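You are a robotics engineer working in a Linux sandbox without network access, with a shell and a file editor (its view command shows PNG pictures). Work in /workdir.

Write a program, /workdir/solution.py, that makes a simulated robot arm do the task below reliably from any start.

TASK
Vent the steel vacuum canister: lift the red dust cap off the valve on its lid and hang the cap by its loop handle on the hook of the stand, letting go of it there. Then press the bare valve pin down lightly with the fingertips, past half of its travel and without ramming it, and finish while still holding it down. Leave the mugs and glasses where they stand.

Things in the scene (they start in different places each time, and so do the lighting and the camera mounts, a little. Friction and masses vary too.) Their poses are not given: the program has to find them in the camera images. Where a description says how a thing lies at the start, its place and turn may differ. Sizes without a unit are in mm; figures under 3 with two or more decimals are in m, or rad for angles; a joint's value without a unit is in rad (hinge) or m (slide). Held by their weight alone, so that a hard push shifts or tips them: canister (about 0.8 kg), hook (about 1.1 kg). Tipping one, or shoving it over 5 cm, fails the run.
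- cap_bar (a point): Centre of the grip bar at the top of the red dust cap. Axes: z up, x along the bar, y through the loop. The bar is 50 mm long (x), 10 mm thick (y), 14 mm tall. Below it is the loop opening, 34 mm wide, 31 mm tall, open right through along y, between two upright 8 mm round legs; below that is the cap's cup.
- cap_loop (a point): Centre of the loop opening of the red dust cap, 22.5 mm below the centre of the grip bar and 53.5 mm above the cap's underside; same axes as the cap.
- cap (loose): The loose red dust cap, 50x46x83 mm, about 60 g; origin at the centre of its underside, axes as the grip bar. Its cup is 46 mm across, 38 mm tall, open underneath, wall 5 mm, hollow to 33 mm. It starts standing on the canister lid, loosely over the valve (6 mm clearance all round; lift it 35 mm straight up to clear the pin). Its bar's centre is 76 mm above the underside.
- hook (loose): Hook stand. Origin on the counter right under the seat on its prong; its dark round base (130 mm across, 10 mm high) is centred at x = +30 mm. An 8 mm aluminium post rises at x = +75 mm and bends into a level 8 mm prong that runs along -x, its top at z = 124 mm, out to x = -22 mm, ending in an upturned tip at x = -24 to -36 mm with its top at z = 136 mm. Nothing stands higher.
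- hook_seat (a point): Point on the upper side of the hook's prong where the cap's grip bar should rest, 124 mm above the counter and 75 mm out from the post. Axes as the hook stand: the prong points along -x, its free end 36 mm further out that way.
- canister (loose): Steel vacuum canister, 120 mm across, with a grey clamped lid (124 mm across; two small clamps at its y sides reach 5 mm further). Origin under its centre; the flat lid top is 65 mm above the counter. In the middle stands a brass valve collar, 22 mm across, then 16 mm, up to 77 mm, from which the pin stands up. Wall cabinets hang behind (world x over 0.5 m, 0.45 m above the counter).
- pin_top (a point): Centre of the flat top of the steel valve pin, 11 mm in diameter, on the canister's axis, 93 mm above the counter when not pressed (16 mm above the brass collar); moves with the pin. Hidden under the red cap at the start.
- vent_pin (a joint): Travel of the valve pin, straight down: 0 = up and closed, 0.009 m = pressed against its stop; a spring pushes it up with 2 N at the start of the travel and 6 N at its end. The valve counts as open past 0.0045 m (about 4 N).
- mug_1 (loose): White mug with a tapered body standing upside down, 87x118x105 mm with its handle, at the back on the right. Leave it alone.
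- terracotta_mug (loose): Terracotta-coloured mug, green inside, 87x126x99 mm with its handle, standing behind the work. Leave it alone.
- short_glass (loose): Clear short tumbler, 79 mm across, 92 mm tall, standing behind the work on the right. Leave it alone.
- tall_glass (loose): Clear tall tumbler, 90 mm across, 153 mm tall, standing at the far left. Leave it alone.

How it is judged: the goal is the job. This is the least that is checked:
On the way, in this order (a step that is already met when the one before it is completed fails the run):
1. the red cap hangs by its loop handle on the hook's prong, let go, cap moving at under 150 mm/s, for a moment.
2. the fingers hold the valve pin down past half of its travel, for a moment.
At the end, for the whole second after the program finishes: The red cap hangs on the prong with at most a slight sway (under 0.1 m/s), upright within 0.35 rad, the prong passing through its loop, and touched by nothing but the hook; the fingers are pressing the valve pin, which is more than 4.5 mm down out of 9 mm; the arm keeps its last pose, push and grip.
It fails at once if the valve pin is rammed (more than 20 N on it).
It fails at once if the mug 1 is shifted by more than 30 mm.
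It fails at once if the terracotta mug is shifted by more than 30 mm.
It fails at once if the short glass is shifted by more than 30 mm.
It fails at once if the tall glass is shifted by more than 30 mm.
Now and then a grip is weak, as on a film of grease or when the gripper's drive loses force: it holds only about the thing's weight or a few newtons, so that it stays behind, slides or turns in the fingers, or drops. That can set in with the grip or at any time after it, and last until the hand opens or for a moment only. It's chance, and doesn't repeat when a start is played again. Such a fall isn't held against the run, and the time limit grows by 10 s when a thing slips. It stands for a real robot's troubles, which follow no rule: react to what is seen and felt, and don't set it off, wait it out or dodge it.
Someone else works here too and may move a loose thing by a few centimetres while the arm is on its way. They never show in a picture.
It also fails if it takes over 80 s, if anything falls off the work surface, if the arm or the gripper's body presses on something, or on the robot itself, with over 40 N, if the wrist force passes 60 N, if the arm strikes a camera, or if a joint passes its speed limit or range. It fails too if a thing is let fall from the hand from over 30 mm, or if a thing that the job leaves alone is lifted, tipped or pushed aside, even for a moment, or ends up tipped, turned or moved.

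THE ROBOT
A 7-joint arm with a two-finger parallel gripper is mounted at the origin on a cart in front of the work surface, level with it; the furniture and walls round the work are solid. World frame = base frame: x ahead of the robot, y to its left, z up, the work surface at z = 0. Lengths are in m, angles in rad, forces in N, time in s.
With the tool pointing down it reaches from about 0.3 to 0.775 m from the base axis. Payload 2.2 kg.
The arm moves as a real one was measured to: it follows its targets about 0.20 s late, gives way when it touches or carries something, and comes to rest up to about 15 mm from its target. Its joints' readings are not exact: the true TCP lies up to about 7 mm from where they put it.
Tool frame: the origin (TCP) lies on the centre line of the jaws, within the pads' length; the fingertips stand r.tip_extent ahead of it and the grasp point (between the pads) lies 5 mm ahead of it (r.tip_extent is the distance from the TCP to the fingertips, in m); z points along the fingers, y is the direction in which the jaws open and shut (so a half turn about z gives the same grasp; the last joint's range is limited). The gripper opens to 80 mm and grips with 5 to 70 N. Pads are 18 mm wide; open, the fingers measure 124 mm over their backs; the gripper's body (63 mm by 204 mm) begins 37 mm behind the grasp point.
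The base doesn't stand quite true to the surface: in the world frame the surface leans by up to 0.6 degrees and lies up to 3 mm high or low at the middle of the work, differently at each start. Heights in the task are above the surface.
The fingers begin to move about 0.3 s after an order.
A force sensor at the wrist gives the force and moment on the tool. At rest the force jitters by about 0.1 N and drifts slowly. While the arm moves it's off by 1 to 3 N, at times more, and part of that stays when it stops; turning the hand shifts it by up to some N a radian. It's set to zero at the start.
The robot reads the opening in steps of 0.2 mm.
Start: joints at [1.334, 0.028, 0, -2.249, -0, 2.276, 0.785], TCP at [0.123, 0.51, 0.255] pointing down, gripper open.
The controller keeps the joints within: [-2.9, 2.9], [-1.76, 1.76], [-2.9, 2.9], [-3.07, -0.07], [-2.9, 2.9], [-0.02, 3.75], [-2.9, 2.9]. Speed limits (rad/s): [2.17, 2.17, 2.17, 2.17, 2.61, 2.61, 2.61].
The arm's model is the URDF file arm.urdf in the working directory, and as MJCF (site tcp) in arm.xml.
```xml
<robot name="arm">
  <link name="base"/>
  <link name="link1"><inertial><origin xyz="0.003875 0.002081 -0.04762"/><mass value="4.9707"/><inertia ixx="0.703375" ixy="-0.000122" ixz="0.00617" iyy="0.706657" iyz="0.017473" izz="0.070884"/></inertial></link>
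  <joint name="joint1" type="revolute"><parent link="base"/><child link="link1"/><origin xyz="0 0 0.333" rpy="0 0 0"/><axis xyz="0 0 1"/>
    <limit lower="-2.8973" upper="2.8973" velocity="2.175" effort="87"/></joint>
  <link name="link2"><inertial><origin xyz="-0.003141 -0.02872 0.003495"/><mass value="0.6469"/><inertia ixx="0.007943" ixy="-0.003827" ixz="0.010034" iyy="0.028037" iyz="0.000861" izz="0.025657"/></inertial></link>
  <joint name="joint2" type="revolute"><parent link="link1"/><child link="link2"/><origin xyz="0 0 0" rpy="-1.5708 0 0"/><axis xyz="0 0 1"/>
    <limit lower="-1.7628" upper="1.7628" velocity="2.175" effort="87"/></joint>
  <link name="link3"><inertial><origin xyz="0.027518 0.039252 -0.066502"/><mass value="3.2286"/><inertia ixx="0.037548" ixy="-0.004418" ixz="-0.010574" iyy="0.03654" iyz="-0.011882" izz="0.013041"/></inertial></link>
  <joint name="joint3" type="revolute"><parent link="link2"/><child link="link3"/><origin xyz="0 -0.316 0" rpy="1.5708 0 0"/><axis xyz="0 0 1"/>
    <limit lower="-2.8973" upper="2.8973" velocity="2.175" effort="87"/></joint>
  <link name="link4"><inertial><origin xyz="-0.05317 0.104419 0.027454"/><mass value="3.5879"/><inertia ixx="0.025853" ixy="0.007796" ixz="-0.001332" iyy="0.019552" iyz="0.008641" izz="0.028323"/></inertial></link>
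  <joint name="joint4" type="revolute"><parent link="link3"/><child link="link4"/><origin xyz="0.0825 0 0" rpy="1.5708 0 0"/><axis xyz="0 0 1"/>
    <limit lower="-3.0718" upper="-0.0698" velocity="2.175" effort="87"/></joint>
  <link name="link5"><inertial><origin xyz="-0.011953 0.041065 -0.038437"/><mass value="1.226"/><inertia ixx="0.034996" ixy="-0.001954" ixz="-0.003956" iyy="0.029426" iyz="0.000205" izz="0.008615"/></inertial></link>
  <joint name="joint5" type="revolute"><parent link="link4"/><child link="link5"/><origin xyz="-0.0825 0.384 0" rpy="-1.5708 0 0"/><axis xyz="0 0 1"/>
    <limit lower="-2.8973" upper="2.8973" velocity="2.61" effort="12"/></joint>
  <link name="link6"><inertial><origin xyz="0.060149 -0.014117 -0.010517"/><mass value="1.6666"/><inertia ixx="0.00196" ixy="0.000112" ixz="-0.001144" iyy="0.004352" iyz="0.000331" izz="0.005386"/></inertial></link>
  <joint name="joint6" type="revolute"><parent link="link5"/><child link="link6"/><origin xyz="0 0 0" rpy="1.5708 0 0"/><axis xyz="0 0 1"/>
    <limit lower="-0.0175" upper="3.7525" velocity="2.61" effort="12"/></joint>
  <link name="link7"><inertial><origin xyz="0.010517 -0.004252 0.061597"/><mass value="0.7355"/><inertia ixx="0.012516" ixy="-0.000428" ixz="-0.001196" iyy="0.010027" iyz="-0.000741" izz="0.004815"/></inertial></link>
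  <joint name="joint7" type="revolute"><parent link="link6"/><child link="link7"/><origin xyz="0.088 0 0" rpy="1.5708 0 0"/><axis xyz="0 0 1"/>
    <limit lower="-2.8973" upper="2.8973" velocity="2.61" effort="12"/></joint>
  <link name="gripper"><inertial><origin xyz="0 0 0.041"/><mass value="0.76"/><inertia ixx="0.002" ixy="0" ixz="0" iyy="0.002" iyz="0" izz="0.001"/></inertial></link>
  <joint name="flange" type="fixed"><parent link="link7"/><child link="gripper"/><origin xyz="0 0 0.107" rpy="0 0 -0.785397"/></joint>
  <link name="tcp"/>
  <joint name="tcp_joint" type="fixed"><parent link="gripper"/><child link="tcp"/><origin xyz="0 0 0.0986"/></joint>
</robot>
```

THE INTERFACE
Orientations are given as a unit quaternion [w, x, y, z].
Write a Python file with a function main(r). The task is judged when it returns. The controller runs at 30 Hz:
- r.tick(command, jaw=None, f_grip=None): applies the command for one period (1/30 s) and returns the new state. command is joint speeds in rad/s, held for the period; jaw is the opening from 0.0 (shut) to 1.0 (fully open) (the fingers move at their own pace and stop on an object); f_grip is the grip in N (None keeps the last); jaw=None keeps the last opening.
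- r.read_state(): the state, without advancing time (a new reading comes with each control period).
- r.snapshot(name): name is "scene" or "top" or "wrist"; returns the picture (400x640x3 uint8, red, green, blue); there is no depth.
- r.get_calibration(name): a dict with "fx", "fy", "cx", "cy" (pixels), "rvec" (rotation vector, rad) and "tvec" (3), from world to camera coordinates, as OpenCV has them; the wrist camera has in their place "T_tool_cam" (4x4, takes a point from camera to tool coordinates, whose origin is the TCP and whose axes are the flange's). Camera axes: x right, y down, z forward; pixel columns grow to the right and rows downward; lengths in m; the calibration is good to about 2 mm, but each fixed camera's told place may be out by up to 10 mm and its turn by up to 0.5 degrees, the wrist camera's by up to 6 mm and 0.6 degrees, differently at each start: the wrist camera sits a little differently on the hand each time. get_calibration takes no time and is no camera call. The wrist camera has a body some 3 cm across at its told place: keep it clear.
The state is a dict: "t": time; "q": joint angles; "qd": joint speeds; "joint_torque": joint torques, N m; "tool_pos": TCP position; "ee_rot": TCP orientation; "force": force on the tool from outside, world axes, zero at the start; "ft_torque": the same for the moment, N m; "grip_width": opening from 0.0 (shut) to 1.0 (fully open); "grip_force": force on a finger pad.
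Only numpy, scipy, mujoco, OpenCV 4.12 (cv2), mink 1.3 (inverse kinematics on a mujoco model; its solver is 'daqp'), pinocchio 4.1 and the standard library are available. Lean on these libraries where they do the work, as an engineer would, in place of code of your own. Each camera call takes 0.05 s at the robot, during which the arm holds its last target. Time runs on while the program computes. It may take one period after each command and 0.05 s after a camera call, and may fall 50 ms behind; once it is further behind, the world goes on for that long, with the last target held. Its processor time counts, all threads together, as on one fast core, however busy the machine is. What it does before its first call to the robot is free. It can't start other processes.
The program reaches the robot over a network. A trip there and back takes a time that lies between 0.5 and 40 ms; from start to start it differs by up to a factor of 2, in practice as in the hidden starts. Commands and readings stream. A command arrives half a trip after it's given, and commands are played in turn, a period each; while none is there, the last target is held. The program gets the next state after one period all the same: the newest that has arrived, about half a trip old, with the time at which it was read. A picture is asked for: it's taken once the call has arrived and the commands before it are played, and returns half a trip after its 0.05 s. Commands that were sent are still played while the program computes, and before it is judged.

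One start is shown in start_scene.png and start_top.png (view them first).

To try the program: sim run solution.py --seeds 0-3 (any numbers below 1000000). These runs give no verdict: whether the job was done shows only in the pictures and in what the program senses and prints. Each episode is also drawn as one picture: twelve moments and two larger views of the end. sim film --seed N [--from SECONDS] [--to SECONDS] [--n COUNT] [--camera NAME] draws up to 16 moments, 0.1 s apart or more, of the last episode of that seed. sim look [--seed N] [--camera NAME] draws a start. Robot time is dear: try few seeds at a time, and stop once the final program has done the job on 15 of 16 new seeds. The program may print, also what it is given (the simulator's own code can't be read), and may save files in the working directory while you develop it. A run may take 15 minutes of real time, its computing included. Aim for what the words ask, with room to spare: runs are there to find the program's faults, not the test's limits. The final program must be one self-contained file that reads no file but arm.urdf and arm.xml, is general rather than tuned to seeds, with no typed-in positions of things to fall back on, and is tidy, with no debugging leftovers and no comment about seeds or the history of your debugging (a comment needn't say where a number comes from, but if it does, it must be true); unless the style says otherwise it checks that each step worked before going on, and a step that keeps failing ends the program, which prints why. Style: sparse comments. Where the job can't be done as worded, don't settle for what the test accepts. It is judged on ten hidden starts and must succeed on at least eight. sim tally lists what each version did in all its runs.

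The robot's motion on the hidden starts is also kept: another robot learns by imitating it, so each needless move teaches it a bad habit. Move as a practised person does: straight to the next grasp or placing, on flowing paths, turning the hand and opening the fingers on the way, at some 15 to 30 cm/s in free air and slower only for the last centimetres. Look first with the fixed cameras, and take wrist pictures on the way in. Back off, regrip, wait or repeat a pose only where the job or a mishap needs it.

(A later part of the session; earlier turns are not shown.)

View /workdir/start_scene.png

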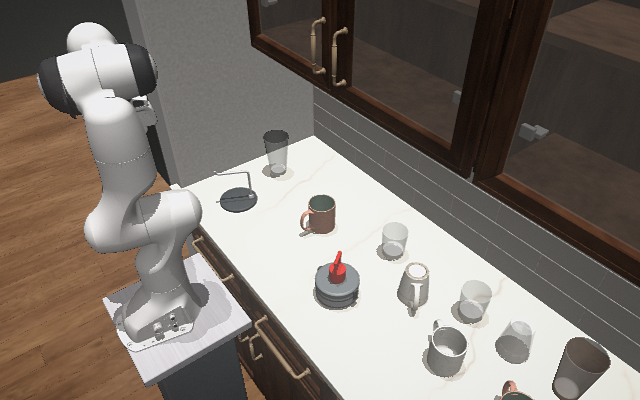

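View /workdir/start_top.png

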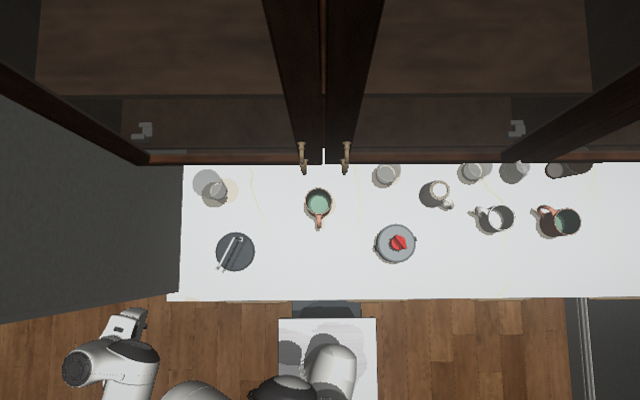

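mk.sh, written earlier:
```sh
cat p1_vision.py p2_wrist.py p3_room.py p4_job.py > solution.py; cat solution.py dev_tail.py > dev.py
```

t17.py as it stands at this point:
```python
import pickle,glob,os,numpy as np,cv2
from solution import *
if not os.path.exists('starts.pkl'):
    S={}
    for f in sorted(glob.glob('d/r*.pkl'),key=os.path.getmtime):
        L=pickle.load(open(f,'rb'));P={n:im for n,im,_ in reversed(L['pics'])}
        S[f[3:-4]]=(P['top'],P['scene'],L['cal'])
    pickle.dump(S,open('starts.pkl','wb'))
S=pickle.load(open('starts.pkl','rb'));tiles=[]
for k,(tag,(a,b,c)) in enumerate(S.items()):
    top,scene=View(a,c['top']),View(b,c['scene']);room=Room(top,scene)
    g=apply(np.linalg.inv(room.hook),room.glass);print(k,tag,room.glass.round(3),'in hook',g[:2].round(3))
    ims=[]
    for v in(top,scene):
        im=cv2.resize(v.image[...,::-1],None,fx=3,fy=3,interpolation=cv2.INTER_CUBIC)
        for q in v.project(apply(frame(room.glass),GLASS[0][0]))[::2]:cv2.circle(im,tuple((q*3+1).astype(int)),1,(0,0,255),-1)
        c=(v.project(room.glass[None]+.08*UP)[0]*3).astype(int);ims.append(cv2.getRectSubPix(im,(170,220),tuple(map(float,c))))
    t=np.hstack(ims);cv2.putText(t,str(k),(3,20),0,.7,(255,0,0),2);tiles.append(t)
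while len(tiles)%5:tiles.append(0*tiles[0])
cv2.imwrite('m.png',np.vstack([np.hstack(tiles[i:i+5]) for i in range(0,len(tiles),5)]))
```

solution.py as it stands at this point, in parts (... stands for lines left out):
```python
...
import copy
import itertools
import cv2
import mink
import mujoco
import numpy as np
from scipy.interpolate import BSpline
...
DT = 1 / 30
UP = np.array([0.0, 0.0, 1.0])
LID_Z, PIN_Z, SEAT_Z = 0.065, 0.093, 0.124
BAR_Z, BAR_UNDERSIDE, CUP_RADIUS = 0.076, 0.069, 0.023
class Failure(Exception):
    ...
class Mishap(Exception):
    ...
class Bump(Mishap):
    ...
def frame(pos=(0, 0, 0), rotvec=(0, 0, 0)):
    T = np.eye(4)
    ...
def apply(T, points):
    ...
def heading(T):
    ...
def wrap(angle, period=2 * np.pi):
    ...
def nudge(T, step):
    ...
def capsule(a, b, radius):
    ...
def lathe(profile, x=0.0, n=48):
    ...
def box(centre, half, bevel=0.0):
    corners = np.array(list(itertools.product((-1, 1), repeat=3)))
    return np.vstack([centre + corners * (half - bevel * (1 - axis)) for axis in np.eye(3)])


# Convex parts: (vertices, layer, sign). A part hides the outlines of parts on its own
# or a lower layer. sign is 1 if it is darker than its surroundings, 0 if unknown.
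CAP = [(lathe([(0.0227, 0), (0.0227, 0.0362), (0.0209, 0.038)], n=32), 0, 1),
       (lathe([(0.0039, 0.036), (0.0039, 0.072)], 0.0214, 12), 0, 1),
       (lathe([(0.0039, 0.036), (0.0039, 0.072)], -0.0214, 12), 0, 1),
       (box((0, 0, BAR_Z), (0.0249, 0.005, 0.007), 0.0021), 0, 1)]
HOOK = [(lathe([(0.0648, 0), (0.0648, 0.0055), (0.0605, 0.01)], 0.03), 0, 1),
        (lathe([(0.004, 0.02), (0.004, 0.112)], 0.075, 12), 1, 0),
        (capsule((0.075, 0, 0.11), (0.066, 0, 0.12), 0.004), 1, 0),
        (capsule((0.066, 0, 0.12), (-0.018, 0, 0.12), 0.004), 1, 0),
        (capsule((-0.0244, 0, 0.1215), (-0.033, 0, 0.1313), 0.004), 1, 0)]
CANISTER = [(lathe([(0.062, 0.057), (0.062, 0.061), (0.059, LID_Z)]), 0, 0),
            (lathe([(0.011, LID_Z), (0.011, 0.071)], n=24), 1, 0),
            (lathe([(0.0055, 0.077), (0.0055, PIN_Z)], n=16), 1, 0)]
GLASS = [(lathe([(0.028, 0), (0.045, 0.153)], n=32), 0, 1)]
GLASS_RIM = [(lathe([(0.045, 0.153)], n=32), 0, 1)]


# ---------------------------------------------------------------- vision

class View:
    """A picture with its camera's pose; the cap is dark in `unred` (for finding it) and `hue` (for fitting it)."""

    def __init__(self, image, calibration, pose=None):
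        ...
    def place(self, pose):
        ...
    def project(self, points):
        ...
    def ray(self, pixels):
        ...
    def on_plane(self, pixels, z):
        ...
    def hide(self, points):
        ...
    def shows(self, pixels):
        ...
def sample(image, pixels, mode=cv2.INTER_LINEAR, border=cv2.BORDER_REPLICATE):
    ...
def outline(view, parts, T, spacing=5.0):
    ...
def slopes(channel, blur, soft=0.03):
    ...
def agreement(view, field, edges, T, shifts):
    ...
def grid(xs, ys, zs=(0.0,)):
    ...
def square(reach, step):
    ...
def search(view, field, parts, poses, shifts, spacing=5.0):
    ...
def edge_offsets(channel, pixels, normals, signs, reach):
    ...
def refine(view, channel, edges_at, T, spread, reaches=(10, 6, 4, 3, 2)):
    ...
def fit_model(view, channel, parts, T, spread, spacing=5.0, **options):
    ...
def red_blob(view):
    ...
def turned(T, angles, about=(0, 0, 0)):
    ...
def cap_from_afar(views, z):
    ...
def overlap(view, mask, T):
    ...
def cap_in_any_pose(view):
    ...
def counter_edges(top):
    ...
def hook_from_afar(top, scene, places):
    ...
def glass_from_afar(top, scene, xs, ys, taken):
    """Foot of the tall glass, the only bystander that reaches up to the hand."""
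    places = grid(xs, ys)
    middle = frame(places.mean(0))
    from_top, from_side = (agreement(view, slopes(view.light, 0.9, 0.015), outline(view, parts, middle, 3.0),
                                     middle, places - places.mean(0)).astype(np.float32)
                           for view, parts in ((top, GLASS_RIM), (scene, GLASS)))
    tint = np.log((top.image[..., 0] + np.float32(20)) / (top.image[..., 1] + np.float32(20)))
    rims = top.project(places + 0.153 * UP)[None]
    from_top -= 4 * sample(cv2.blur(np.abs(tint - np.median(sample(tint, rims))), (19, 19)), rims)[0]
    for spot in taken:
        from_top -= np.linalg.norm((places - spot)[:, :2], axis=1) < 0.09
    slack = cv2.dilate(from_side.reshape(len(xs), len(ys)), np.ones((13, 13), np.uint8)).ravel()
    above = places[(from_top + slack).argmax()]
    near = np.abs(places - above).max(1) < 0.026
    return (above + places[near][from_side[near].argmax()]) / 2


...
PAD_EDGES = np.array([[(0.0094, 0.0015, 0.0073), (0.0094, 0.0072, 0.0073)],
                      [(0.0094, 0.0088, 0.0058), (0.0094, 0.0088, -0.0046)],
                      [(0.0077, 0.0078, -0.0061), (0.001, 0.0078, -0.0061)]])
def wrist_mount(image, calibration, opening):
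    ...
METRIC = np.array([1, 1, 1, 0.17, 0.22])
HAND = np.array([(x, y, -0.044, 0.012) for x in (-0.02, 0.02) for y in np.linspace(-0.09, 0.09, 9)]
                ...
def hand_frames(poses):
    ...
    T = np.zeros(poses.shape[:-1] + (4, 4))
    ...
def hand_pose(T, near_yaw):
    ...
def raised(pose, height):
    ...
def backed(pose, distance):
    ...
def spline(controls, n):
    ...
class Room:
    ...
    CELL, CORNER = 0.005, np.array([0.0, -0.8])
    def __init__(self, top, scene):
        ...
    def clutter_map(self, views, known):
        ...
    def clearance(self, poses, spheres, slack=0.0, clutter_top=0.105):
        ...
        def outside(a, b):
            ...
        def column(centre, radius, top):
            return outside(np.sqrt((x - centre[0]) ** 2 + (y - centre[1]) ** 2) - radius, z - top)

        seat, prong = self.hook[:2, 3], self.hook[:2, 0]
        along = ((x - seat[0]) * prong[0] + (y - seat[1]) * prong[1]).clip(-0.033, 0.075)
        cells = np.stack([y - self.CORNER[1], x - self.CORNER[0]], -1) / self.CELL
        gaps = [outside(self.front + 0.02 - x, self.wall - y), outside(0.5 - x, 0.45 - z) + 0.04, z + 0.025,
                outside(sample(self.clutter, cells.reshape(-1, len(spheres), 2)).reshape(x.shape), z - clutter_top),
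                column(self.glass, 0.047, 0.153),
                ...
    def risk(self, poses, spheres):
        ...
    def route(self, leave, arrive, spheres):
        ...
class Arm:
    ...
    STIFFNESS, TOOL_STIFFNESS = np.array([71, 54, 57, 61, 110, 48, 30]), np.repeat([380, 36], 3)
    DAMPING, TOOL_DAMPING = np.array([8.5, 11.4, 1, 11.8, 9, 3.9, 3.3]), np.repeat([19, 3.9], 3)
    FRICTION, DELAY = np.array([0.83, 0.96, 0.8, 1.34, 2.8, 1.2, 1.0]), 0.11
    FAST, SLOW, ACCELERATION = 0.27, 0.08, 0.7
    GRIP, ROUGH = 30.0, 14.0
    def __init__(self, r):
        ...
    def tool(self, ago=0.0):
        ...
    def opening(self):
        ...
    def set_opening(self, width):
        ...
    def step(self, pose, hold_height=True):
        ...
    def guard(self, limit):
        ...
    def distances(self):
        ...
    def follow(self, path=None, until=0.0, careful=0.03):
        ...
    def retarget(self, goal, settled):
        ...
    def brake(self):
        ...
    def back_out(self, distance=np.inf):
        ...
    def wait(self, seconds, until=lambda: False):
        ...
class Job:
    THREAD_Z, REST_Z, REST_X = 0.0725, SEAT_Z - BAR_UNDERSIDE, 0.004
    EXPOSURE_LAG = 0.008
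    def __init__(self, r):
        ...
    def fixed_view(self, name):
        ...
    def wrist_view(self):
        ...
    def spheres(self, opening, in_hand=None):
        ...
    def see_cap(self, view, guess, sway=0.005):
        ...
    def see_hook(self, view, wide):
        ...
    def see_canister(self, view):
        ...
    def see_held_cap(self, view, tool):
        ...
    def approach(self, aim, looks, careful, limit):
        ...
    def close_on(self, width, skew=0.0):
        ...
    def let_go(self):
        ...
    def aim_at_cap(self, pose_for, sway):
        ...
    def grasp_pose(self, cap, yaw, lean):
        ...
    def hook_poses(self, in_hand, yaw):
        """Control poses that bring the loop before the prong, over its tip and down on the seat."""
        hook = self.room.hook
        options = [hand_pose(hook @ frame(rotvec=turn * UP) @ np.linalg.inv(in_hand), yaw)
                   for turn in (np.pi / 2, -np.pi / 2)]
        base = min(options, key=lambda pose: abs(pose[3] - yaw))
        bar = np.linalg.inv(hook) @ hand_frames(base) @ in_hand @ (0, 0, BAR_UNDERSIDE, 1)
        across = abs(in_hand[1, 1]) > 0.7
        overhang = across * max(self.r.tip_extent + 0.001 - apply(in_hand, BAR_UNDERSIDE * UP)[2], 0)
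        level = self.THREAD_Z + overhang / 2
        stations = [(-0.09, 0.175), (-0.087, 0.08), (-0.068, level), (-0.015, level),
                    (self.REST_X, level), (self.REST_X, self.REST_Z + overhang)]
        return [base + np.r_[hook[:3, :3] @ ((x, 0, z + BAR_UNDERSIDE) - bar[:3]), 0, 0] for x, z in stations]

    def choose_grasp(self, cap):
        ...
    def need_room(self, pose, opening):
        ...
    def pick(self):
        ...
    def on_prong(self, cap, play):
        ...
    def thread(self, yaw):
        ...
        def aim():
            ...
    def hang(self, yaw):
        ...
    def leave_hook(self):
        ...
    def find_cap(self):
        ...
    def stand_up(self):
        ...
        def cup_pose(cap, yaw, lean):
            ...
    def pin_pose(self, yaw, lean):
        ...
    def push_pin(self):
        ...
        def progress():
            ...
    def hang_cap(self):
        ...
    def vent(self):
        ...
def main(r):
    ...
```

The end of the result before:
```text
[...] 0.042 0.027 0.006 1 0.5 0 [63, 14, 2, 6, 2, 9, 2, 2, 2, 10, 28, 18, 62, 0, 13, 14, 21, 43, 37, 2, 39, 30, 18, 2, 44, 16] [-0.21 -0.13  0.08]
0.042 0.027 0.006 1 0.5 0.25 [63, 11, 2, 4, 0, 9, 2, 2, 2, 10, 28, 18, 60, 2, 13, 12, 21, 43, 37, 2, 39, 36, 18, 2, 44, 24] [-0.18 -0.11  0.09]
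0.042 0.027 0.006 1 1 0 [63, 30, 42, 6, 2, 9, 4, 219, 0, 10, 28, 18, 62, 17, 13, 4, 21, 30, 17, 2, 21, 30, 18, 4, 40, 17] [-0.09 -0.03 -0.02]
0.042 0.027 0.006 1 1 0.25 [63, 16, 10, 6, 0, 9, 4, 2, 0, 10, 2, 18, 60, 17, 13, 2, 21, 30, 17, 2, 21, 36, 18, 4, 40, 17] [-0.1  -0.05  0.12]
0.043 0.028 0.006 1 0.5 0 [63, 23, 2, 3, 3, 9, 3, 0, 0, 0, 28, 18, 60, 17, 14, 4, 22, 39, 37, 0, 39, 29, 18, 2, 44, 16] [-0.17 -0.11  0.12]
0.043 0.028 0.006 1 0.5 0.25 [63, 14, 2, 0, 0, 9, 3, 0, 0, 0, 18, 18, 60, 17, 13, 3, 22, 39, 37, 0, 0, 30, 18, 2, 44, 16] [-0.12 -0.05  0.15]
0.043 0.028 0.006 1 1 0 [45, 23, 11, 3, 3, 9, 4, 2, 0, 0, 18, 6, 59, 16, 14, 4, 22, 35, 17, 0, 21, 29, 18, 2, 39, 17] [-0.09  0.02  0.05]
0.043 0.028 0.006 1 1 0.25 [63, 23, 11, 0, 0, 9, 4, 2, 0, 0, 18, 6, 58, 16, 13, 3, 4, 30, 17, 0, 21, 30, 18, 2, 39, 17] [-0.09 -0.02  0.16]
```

```bash
cd /workdir && python - <<'E'
def edit(f,pairs):
    s=open(f).read()
    for a,b in pairs:
        assert s.count(a)==1,a
        s=s.replace(a,b)
    open(f,'w').write(s)
edit('p1_vision.py',[
("""GLASS = [(lathe([(0.028, 0), (0.045, 0.153)], n=32), 0, 1)]
GLASS_RIM = [(lathe([(0.045, 0.153)], n=32), 0, 1)]
""","""GLASS = [(lathe([(0.027, 0), (0.0425, 0.153)], n=32), 0, 1)]
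GLASS_RIM = [(lathe([(0.0425, 0.153)], n=32), 0, 1)]
GLASS_FLOOR = [(lathe([(0.025, 0.015)], n=32), 0, 0)]
"""),
("""    from_top, from_side = (agreement(view, slopes(view.light, 0.9, 0.015), outline(view, parts, middle, 3.0),
                                     middle, places - places.mean(0)).astype(np.float32)
                           for view, parts in ((top, GLASS_RIM), (scene, GLASS)))
""","""    rim, floor, from_side = (agreement(view, slopes(view.light, 0.9, 0.015), outline(view, parts, middle, 3.0),
                                       middle, places - places.mean(0)).astype(np.float32)
                             for view, parts in ((top, GLASS_RIM), (top, GLASS_FLOOR), (scene, GLASS)))
"""),
("    from_top -= 4 * sample(","    from_top = rim + floor - 4 * sample(")])
edit('p4_job.py',[
("""        stations = [(-0.09, 0.175), (-0.087, 0.08), (-0.068, level), (-0.015, level),
                    (self.REST_X, level), (self.REST_X, self.REST_Z + overhang)]
        return [base + np.r_[hook[:3, :3] @ ((x, 0, z + BAR_UNDERSIDE) - bar[:3]), 0, 0] for x, z in stations]
""","""        glass = apply(np.linalg.inv(hook), self.room.glass)
        aside = -np.sign(glass[1]) * np.clip(0.14 - np.hypot(glass[0] + 0.08, glass[1]), 0, 0.025)
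        stations = [(-0.09, aside, 0.175), (-0.087, aside, 0.08), (-0.068, 0.4 * aside, level), (-0.015, 0, level),
                    (self.REST_X, 0, level), (self.REST_X, 0, self.REST_Z + overhang)]
        return [base + np.r_[hook[:3, :3] @ ((x, y, z + BAR_UNDERSIDE) - bar[:3]), 0, 0] for x, y, z in stations]
"""),
('''"""Control poses that bring the loop before the prong, over its tip and down on the seat."""''',
 '''"""Control poses that bring the loop before the prong, wide of the tall glass, then in and down on the seat."""''')])
E
sh mk.sh; awk 'length>120' solution.py; python t17.py | cut -c1-70 && sim run solution.py --seeds 16 && sim tally | tail -1
```

```text
0 0.521_0.011 [0.584 0.396 0.   ] in hook [0.359 0.55 ]
1 0.483_0.015 [0.578 0.37  0.   ] in hook [0.243 0.573]
2 0.482_0.007 [0.57  0.346 0.   ] in hook [0.267 0.047]
3 0.506_0.015 [0.57  0.398 0.   ] in hook [-0.157  0.619]
4 0.502_-0.020 [0.572 0.364 0.   ] in hook [ 0.258 -0.075]
5 0.534_-0.019 [0.592 0.316 0.   ] in hook [-0.126  0.485]
6 0.490_-0.031 [0.558 0.336 0.   ] in hook [0.333 0.644]
7 0.499_-0.039 [0.578 0.378 0.   ] in hook [-0.056  0.708]
8 0.486_0.019 [0.564 0.354 0.   ] in hook [0.042 0.152]
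9 0.522_-0.007 [0.562 0.302 0.   ] in hook [0.169 0.025]
10 0.498_-0.036 [0.61  0.322 0.   ] in hook [0.296 0.083]
11 0.501_0.001 [0.586 0.352 0.   ] in hook [-0.072  0.706]
12 0.485_-0.012 [0.574 0.286 0.   ] in hook [-0.124  0.545]
13 0.513_-0.011 [0.55  0.356 0.   ] in hook [0.037 0.287]
14 0.512_0.005 [0.594 0.328 0.   ] in hook [ 0.296 -0.089]
15 0.530_0.017 [0.558 0.308 0.   ] in hook [0.204 0.075]
16 0.488_-0.002 [0.566 0.344 0.   ] in hook [0.493 0.424]
17 0.508_-0.011 [0.556 0.3   0.   ] in hook [ 0.186 -0.112]
18 0.525_-0.005 [0.588 0.328 0.   ] in hook [0.181 0.155]
19 0.515_0.010 [0.588 0.326 0.   ] in hook [0.461 0.425]
20 0.527_0.011 [0.578 0.304 0.   ] in hook [0.213 0.528]
21 0.494_-0.003 [0.414 0.186 0.   ] in hook [-0.104 -0.087]
22 0.508_0.020 [0.478 0.23  0.   ] in hook [ 0.02  -0.155]
23 0.496_0.012 [0.556 0.288 0.   ] in hook [0.235 0.06 ]
24 0.519_-0.003 [0.57  0.348 0.   ] in hook [0.273 0.625]
25 0.501_-0.007 [0.564 0.32  0.   ] in hook [0.217 0.077]
seed 16: ran (18.41 s, 0.34 s of it while the program computed)
  peaks (forces smoothed over 0.04 s; joint_speed as a share of its limit): {'wrist_N': 5.66, 'joint_speed': 0.51}; upsets: ['hook was moved 20 mm at 8.9 s']
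  printed:
    valve held open: 5.1 N, about 7.6 mm down
seed 16 drawn, picture: /workdir/pics/film_71_16.png
1 run
version 14, solution.py as it stands: 1 runs, on seeds 16; peak wrist force 6 N, highest fall 0 mm, largest shift of a thing to be left alone 11 mm
```

```bash
cd /workdir && sim film --seed 16 --from 8.4 --to 14.4 --n 16 --camera scene; sim film --seed 16 --from 8.4 --to 12.9 --n 16 --camera wrist; python -c "
import pickle;L=pickle.load(open('d/r0.494_-0.003.pkl','rb'));print(L['cal']['wrist']['T_tool_cam'])"
```

```text
picture: /workdir/pics/part_2_16.png
picture: /workdir/pics/part_3_16.png
[[ 1.35230334e-04 -9.23434593e-01 -3.83755826e-01  8.45748934e-02]
 [ 9.99999761e-01 -1.35128482e-04  6.77547019e-04  9.26779147e-04]
 [-6.77526697e-04 -3.83755826e-01  9.23434354e-01 -7.87389211e-02]
 [ 0.00000000e+00  0.00000000e+00  0.00000000e+00  1.00000000e+00]]
```

View /workdir/pics/part_3_16.png

```bash
cd /workdir && python -c "
import cv2,numpy as np
im=cv2.imread('pics/part_2_16.png');h,w=225,300
fr=[im[i//4*h:(i//4+1)*h,i%4*w:(i%4+1)*w][50:125,85:165] for i in range(16)]
fr=[cv2.resize(f,None,fx=5,fy=5,interpolation=cv2.INTER_CUBIC) for f in fr]
for i,f in enumerate(fr):cv2.putText(f,'%.1f'%(8.4+.4*i),(5,25),0,.8,(0,255,255),2)
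cv2.imwrite('m.png',np.vstack([np.hstack(fr[i:i+4]) for i in range(0,16,4)]))"
```

View /workdir/m.png

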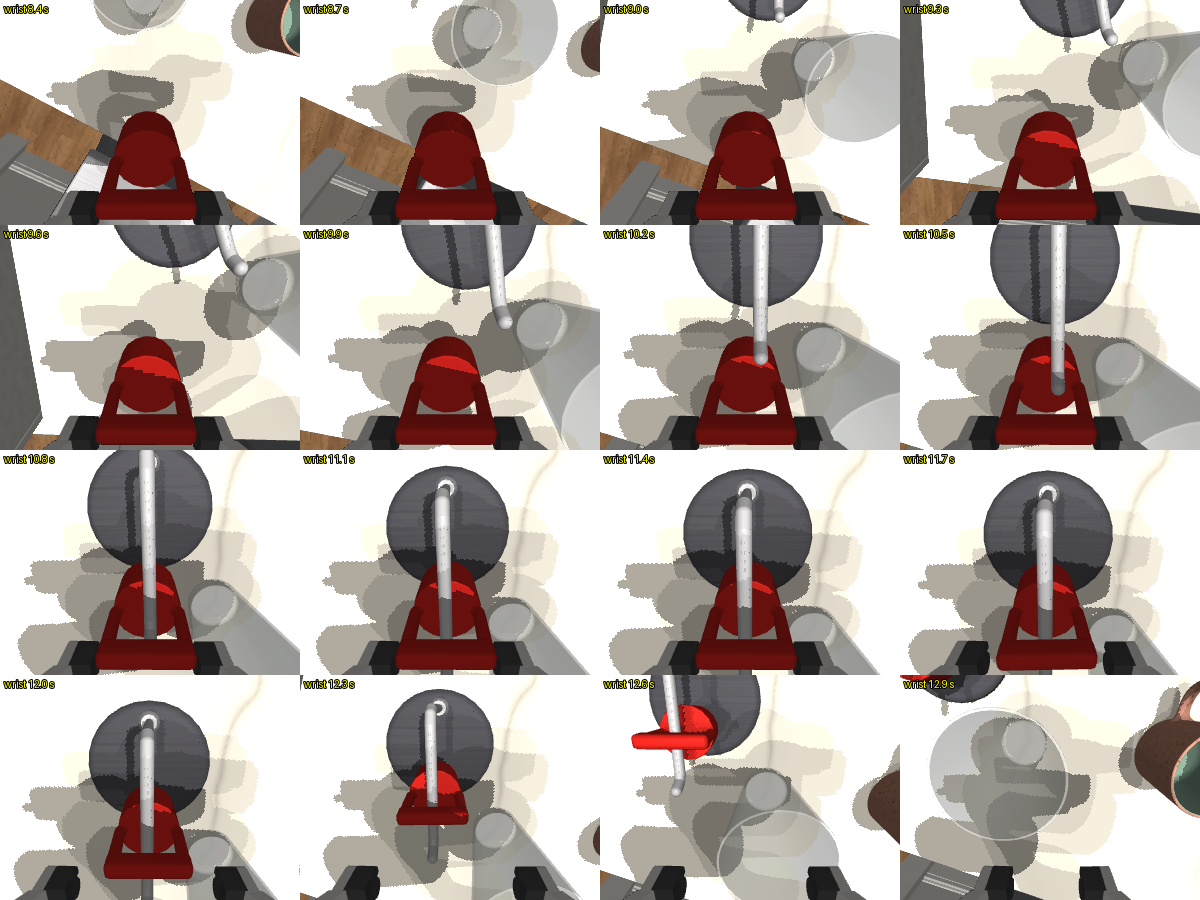

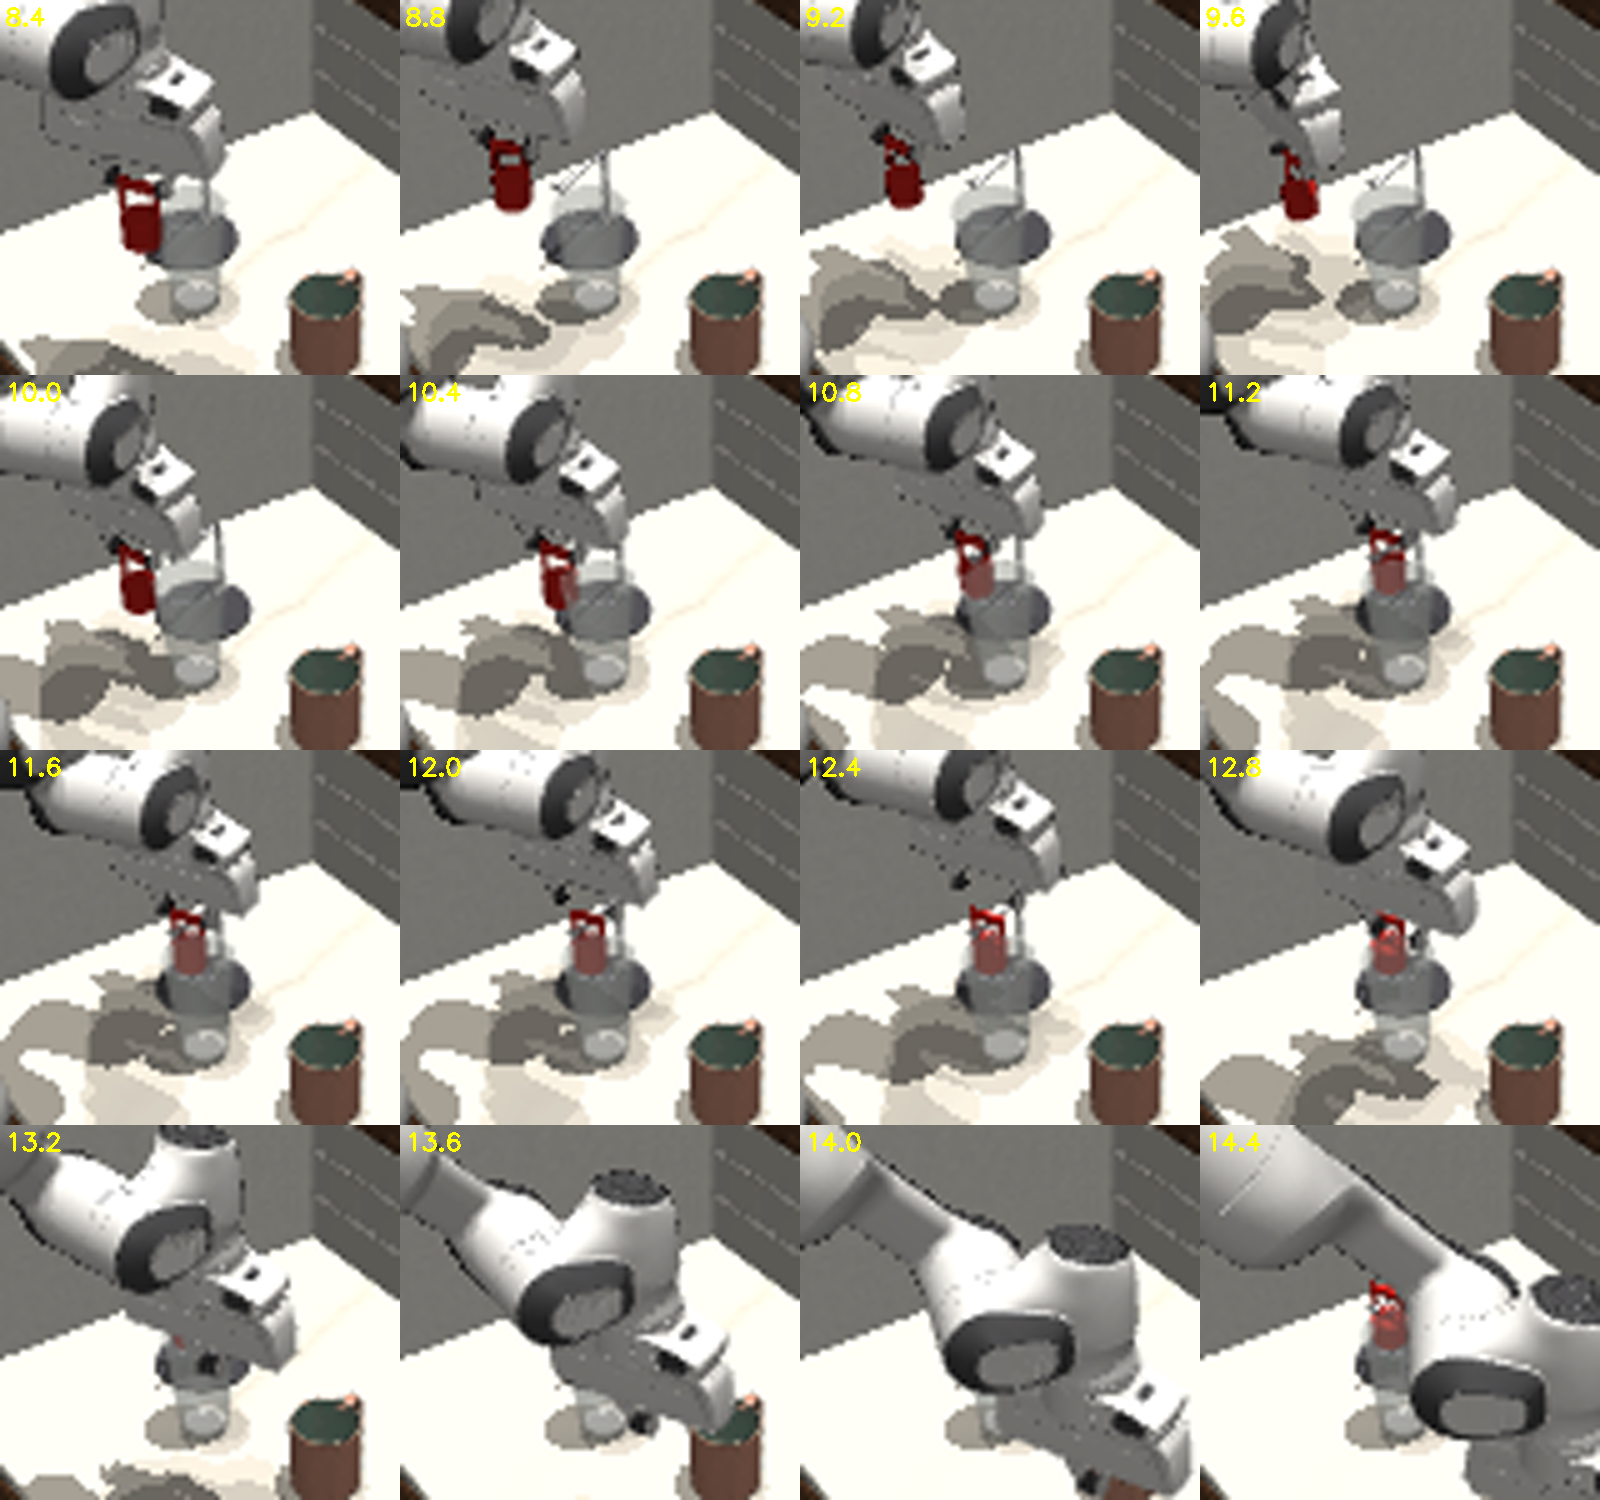

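```bash
cd /workdir && cat t7.py; cat > t20.py <<'E'
import pickle,numpy as np,cv2
from solution import *
L=pickle.load(open('d/r0.494_-0.003.pkl','rb'));ims=[]
for k in sorted({x[0] for x in L['fits'] if x[1]=='HOOK'})[:3]:
    f=[x for x in L['fits'] if x[0]==k and x[1]=='HOOK'][-1]
    v=View(L['pics'][k][1],L['cal']['wrist'],f[2])
    T,s=search(v,slopes(v.light,2,.015),GLASS_RIM+GLASS_FLOOR,[frame((.43,.2,0.006))],square(.04,.002),8)
    print(k,T[:3,3].round(3),s,apply(np.linalg.inv(f[4]),T[:3,3]).round(3))
    im=v.image[...,::-1].copy()
    for q in v.project(apply(T,np.vstack([GLASS_RIM[0][0],GLASS_FLOOR[0][0]]))):cv2.circle(im,tuple(q.astype(int)),2,(0,0,255),-1)
    ims.append(im)
cv2.imwrite('m.png',np.hstack(ims))
E
python t20.py
```

View /workdir/m.png

```text
from solution import *
import pickle,glob,time
Ds=[pickle.load(open(f,'rb')) for f in sorted(glob.glob('d/p*.pkl'))]
out=[]
for i,D in enumerate(Ds):
    class R:
        tip_extent=.0136
        get_calibration=lambda s,n:D['c'+n]
        snapshot=lambda s,n:D[n]
        read_state=lambda s:D['s']
    t=time.time();j=Job(R());t1=time.time();ro=j.room
    g,e,y=j.choose_grasp(ro.cap);t2=time.time();sp=j.spheres(.078 if e else .045)
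    p1=ro.route([j.arm.path[0]],[raised(g,h) for h in(.095,.05,0)],sp);t3=time.time();ih=np.linalg.inv(hand_frames(g))@ro.cap
    sp2=j.spheres(.05 if e else .01,ih);p2=ro.route([raised(g,h) for h in(0,.03,.075)],j.hook_poses(ih,y),sp2);t4=time.time()
    print(i,ro.glass[:2].round(3),g.round(2),e,round(y,2),'clear',ro.clearance(p1,sp)[20:].min().round(3),ro.clearance(p2,sp2)[50:150].min().round(3),'zmax',p1[:,2].max().round(3),p2[:,2].max().round(3),np.diff([t,t1,t2,t3,t4]).round(3))
    top=View(D['top'],D['ctop']);im=cv2.resize(D['top'],None,fx=2,fy=2)
    for p,c in((p1,(0,0,255)),(p2,(255,0,255))):cv2.polylines(im,[(top.project(p[:,:3]*(1,1,0)+.07*UP)*2).astype('i4')],False,c)
    for p in top.project(np.c_[np.argwhere(ro.clutter==0)*ro.CELL+ro.CORNER,np.full((ro.clutter==0).sum(),.065)]):cv2.circle(im,tuple((p*2).astype(int)),0,(255,128,0))
    cv2.circle(im,tuple((top.project(ro.glass+.153*UP)*2).astype(int)),31,(0,200,0));out.append(im[300:660,300:1020])
cv2.imwrite('a.png',np.vstack([np.hstack(out[i:i+4]) for i in range(0,20,4)])[...,::-1])
5 [0.446 0.208 0.006] 0.6350041935222426 [-0.071 -0.078 -0.001]
6 [0.446 0.21  0.006] 0.4227288106699951 [-0.087 -0.065 -0.002]
7 [0.444 0.208 0.006] 0.2878878353476505 [-0.088 -0.066 -0.001]
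```

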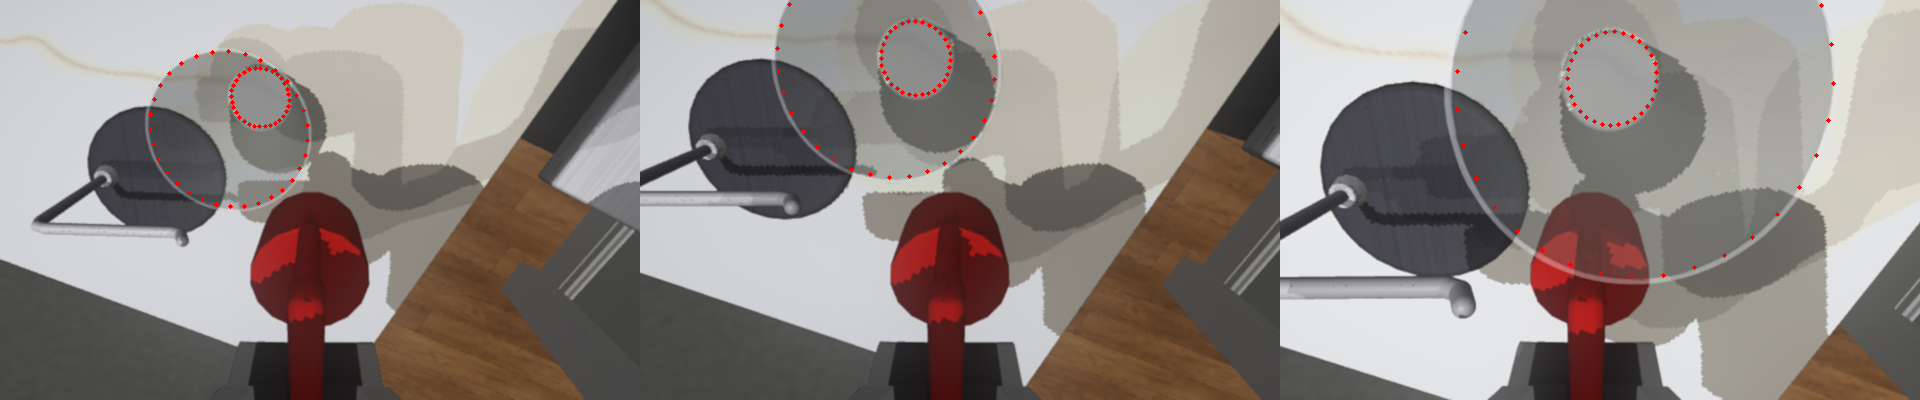

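```bash
cd /workdir && cat > t21.py <<'E'
import pickle,glob,os,numpy as np
src=open('solution.py').read()
Ds=[pickle.load(open(f,'rb')) for f in sorted(glob.glob('d/p*.pkl'))]
S=pickle.load(open('starts.pkl','rb'));D0=Ds[0]
for a,b,c in S.values():Ds.append(dict(top=a,scene=b,wrist=D0['wrist'],ctop=c['top'],cscene=c['scene'],cwrist=D0['cwrist'],s=D0['s']))
mods=[]
for rad in(.047,.06,.07):
    G={};exec(src.replace('column(self.glass, 0.047,','column(self.glass, %g,'%rad),G);mods.append(G)
for i,D in enumerate(Ds):
    class R:
        tip_extent=.0136
        get_calibration=lambda s,n:D['c'+n]
        snapshot=lambda s,n:D[n]
        read_state=lambda s:D['s']
    out=[]
    for G in mods:
        j=G['Job'](R());g,e,y=j.choose_grasp(j.room.cap);out.append((round(g[3],2),round(g[4],2),int(e),round(y,2)))
    ro=j.room;gl=G['apply'](np.linalg.inv(ro.hook),ro.glass)
    print(i,ro.glass[:2].round(3),'hook',gl[:2].round(2),'can %.2f'%np.linalg.norm(ro.glass-ro.canister[:3,3]),np.array(out).tolist() if len(set(out))>1 else np.array(out[0]).tolist())
E
python t21.py
```

```text
0 [0.57  0.398] hook [-0.16  0.62] can 0.22 [1.57, 0.0, 1.0, -0.56]
1 [0.602 0.3  ] hook [0.12 0.11] can 0.53 [1.57, 0.0, 1.0, -0.42]
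2 [0.57  0.346] hook [0.27 0.05] can 0.57 [2.2, 0.0, 1.0, -0.07]
3 [0.584 0.396] hook [0.36 0.55] can 0.26 [1.57, 0.0, 1.0, 0.28]
4 [0.568 0.354] hook [0.07 0.25] can 0.70 [1.47, 0.0, 1.0, -0.56]
5 [0.588 0.348] hook [-0.08  0.7 ] can 0.24 [1.15, 0.0, 1.0, -0.42]
6 [0.572 0.308] hook [0.02 0.57] can 0.16 [0.84, 0.0, 1.0, -0.21]
7 [0.6  0.37] hook [0.18 0.04] can 0.64 [1.26, 0.0, 1.0, 0.49]
8 [0.566 0.348] hook [ 0.25 -0.11] can 0.64 [0.84, 0.0, 1.0, 0.42]
9 [0.572 0.33 ] hook [0.06 0.54] can 0.18 [1.78, 0.0, 1.0, -0.14]
10 [0.604 0.346] hook [0.51 0.45] can 0.26 [1.57, 0.0, 1.0, 0.42]
11 [0.55  0.332] hook [-0.07  0.69] can 0.26 [1.47, 0.0, 1.0, -0.42]
12 [0.598 0.356] hook [0.25 0.17] can 0.74 [1.15, 0.0, 1.0, -0.42]
13 [0.598 0.364] hook [0.07 0.27] can 0.70 [0.94, 0.0, 1.0, -0.56]
14 [0.596 0.352] hook [0.17 0.12] can 0.70 [2.09, 0.0, 1.0, 0.28]
15 [0.588 0.374] hook [0.14 0.74] can 0.27 [1.05, 0.0, 1.0, -0.14]
16 [0.414 0.186] hook [-0.1  -0.09] can 0.57 [[1.15, 0.0, 1.0, 0.42], [-0.42, 0.0, 0.0, -1.15], [-0.42, 0.0, 0.0, -1.15]]
17 [0.578 0.37 ] hook [0.24 0.57] can 0.16 [1.15, 0.0, 1.0, 0.14]
18 [0.478 0.23 ] hook [ 0.02 -0.15] can 0.46 [0.0, 0.3, 0.0, 1.64]
19 [0.552 0.326] hook [ 0.17 -0.05] can 0.54 [1.36, 0.0, 1.0, 0.07]
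20 [0.584 0.396] hook [0.36 0.55] can 0.26 [1.47, 0.0, 1.0, 0.28]
21 [0.578 0.37 ] hook [0.24 0.57] can 0.16 [1.15, 0.0, 1.0, 0.14]
22 [0.57  0.346] hook [0.27 0.05] can 0.57 [2.2, 0.0, 1.0, -0.07]
23 [0.57  0.398] hook [-0.16  0.62] can 0.22 [1.57, 0.0, 1.0, -0.56]
24 [0.572 0.364] hook [ 0.26 -0.08] can 0.61 [1.68, 0.0, 1.0, 0.56]
25 [0.592 0.316] hook [-0.13  0.48] can 0.16 [1.57, 0.0, 1.0, -0.49]
26 [0.558 0.336] hook [0.33 0.64] can 0.28 [0.63, 0.0, 1.0, 0.35]
27 [0.578 0.378] hook [-0.06  0.71] can 0.25 [1.05, 0.3, 1.0, -0.35]
28 [0.564 0.354] hook [0.04 0.15] can 0.71 [0.63, 0.0, 0.0, 1.08]
29 [0.562 0.302] hook [0.17 0.03] can 0.63 [1.88, 0.0, 1.0, 0.42]
30 [0.61  0.322] hook [0.3  0.08] can 0.62 [0.31, 0.3, 0.0, 1.22]
31 [0.586 0.352] hook [-0.07  0.71] can 0.15 [-0.52, 0.0, 1.0, -0.42]
32 [0.574 0.286] hook [-0.12  0.54] can 0.28 [-0.94, 0.0, 1.0, -0.42]
33 [0.55  0.356] hook [0.04 0.29] can 0.69 [1.78, 0.0, 1.0, -0.35]
34 [0.594 0.328] hook [ 0.3  -0.09] can 0.53 [2.09, 0.0, 1.0, 0.21]
35 [0.558 0.308] hook [0.2  0.08] can 0.69 [0.94, 0.0, 1.0, 0.07]
36 [0.566 0.344] hook [0.49 0.42] can 0.19 [1.99, 0.3, 1.0, 0.49]
37 [0.556 0.3  ] hook [ 0.19 -0.11] can 0.71 [1.99, 0.0, 1.0, 0.49]
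38 [0.588 0.328] hook [0.18 0.15] can 0.66 [1.36, 0.0, 1.0, -0.49]
39 [0.588 0.326] hook [0.46 0.43] can 0.19 [1.88, 0.15, 1.0, 0.42]
40 [0.578 0.304] hook [0.21 0.53] can 0.21 [1.88, 0.0, 1.0, 0.0]
41 [0.414 0.186] hook [-0.1  -0.09] can 0.57 [[1.15, 0.0, 1.0, 0.42], [-0.42, 0.0, 0.0, -1.15], [-0.42, 0.0, 0.0, -1.15]]
42 [0.478 0.23 ] hook [ 0.02 -0.15] can 0.46 [0.0, 0.3, 0.0, 1.64]
43 [0.556 0.288] hook [0.24 0.06] can 0.47 [0.94, 0.0, 1.0, -0.28]
44 [0.57  0.348] hook [0.27 0.63] can 0.24 [1.68, 0.0, 1.0, 0.14]
45 [0.564 0.32 ] hook [0.22 0.08] can 0.61 [1.05, 0.0, 1.0, -0.21]
```

```bash
cd /workdir && sed -i 's/column(self.glass, 0.047, 0.153),/column(self.glass, 0.045 + 0.02, 0.153),  # its place is known only roughly/' p3_room.py && sh mk.sh && grep -n "self.glass, 0" solution.py && sim run solution.py --seeds 16 && sim tally | tail -1 && sim film --seed 16 --from 8.7 --to 11.7 --n 16 --camera wrist
```

```text
469:                column(self.glass, 0.045 + 0.02, 0.153),  # its place is known only roughly
seed 16: ran (18.3 s, 0.33 s of it while the program computed)
  peaks (forces smoothed over 0.04 s; joint_speed as a share of its limit): {'wrist_N': 5.79, 'joint_speed': 0.39}; upsets: ['hook was moved 20 mm at 9.2 s']
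  printed:
    valve held open: 4.9 N, about 7.8 mm down
seed 16 drawn, picture: /workdir/pics/film_72_16.png
1 run
version 15, solution.py as it stands: 1 runs, on seeds 16; peak wrist force 6 N, highest fall 0 mm, largest shift of a thing to be left alone 0 mm
picture: /workdir/pics/part_4_16.png
```

View /workdir/pics/part_4_16.png

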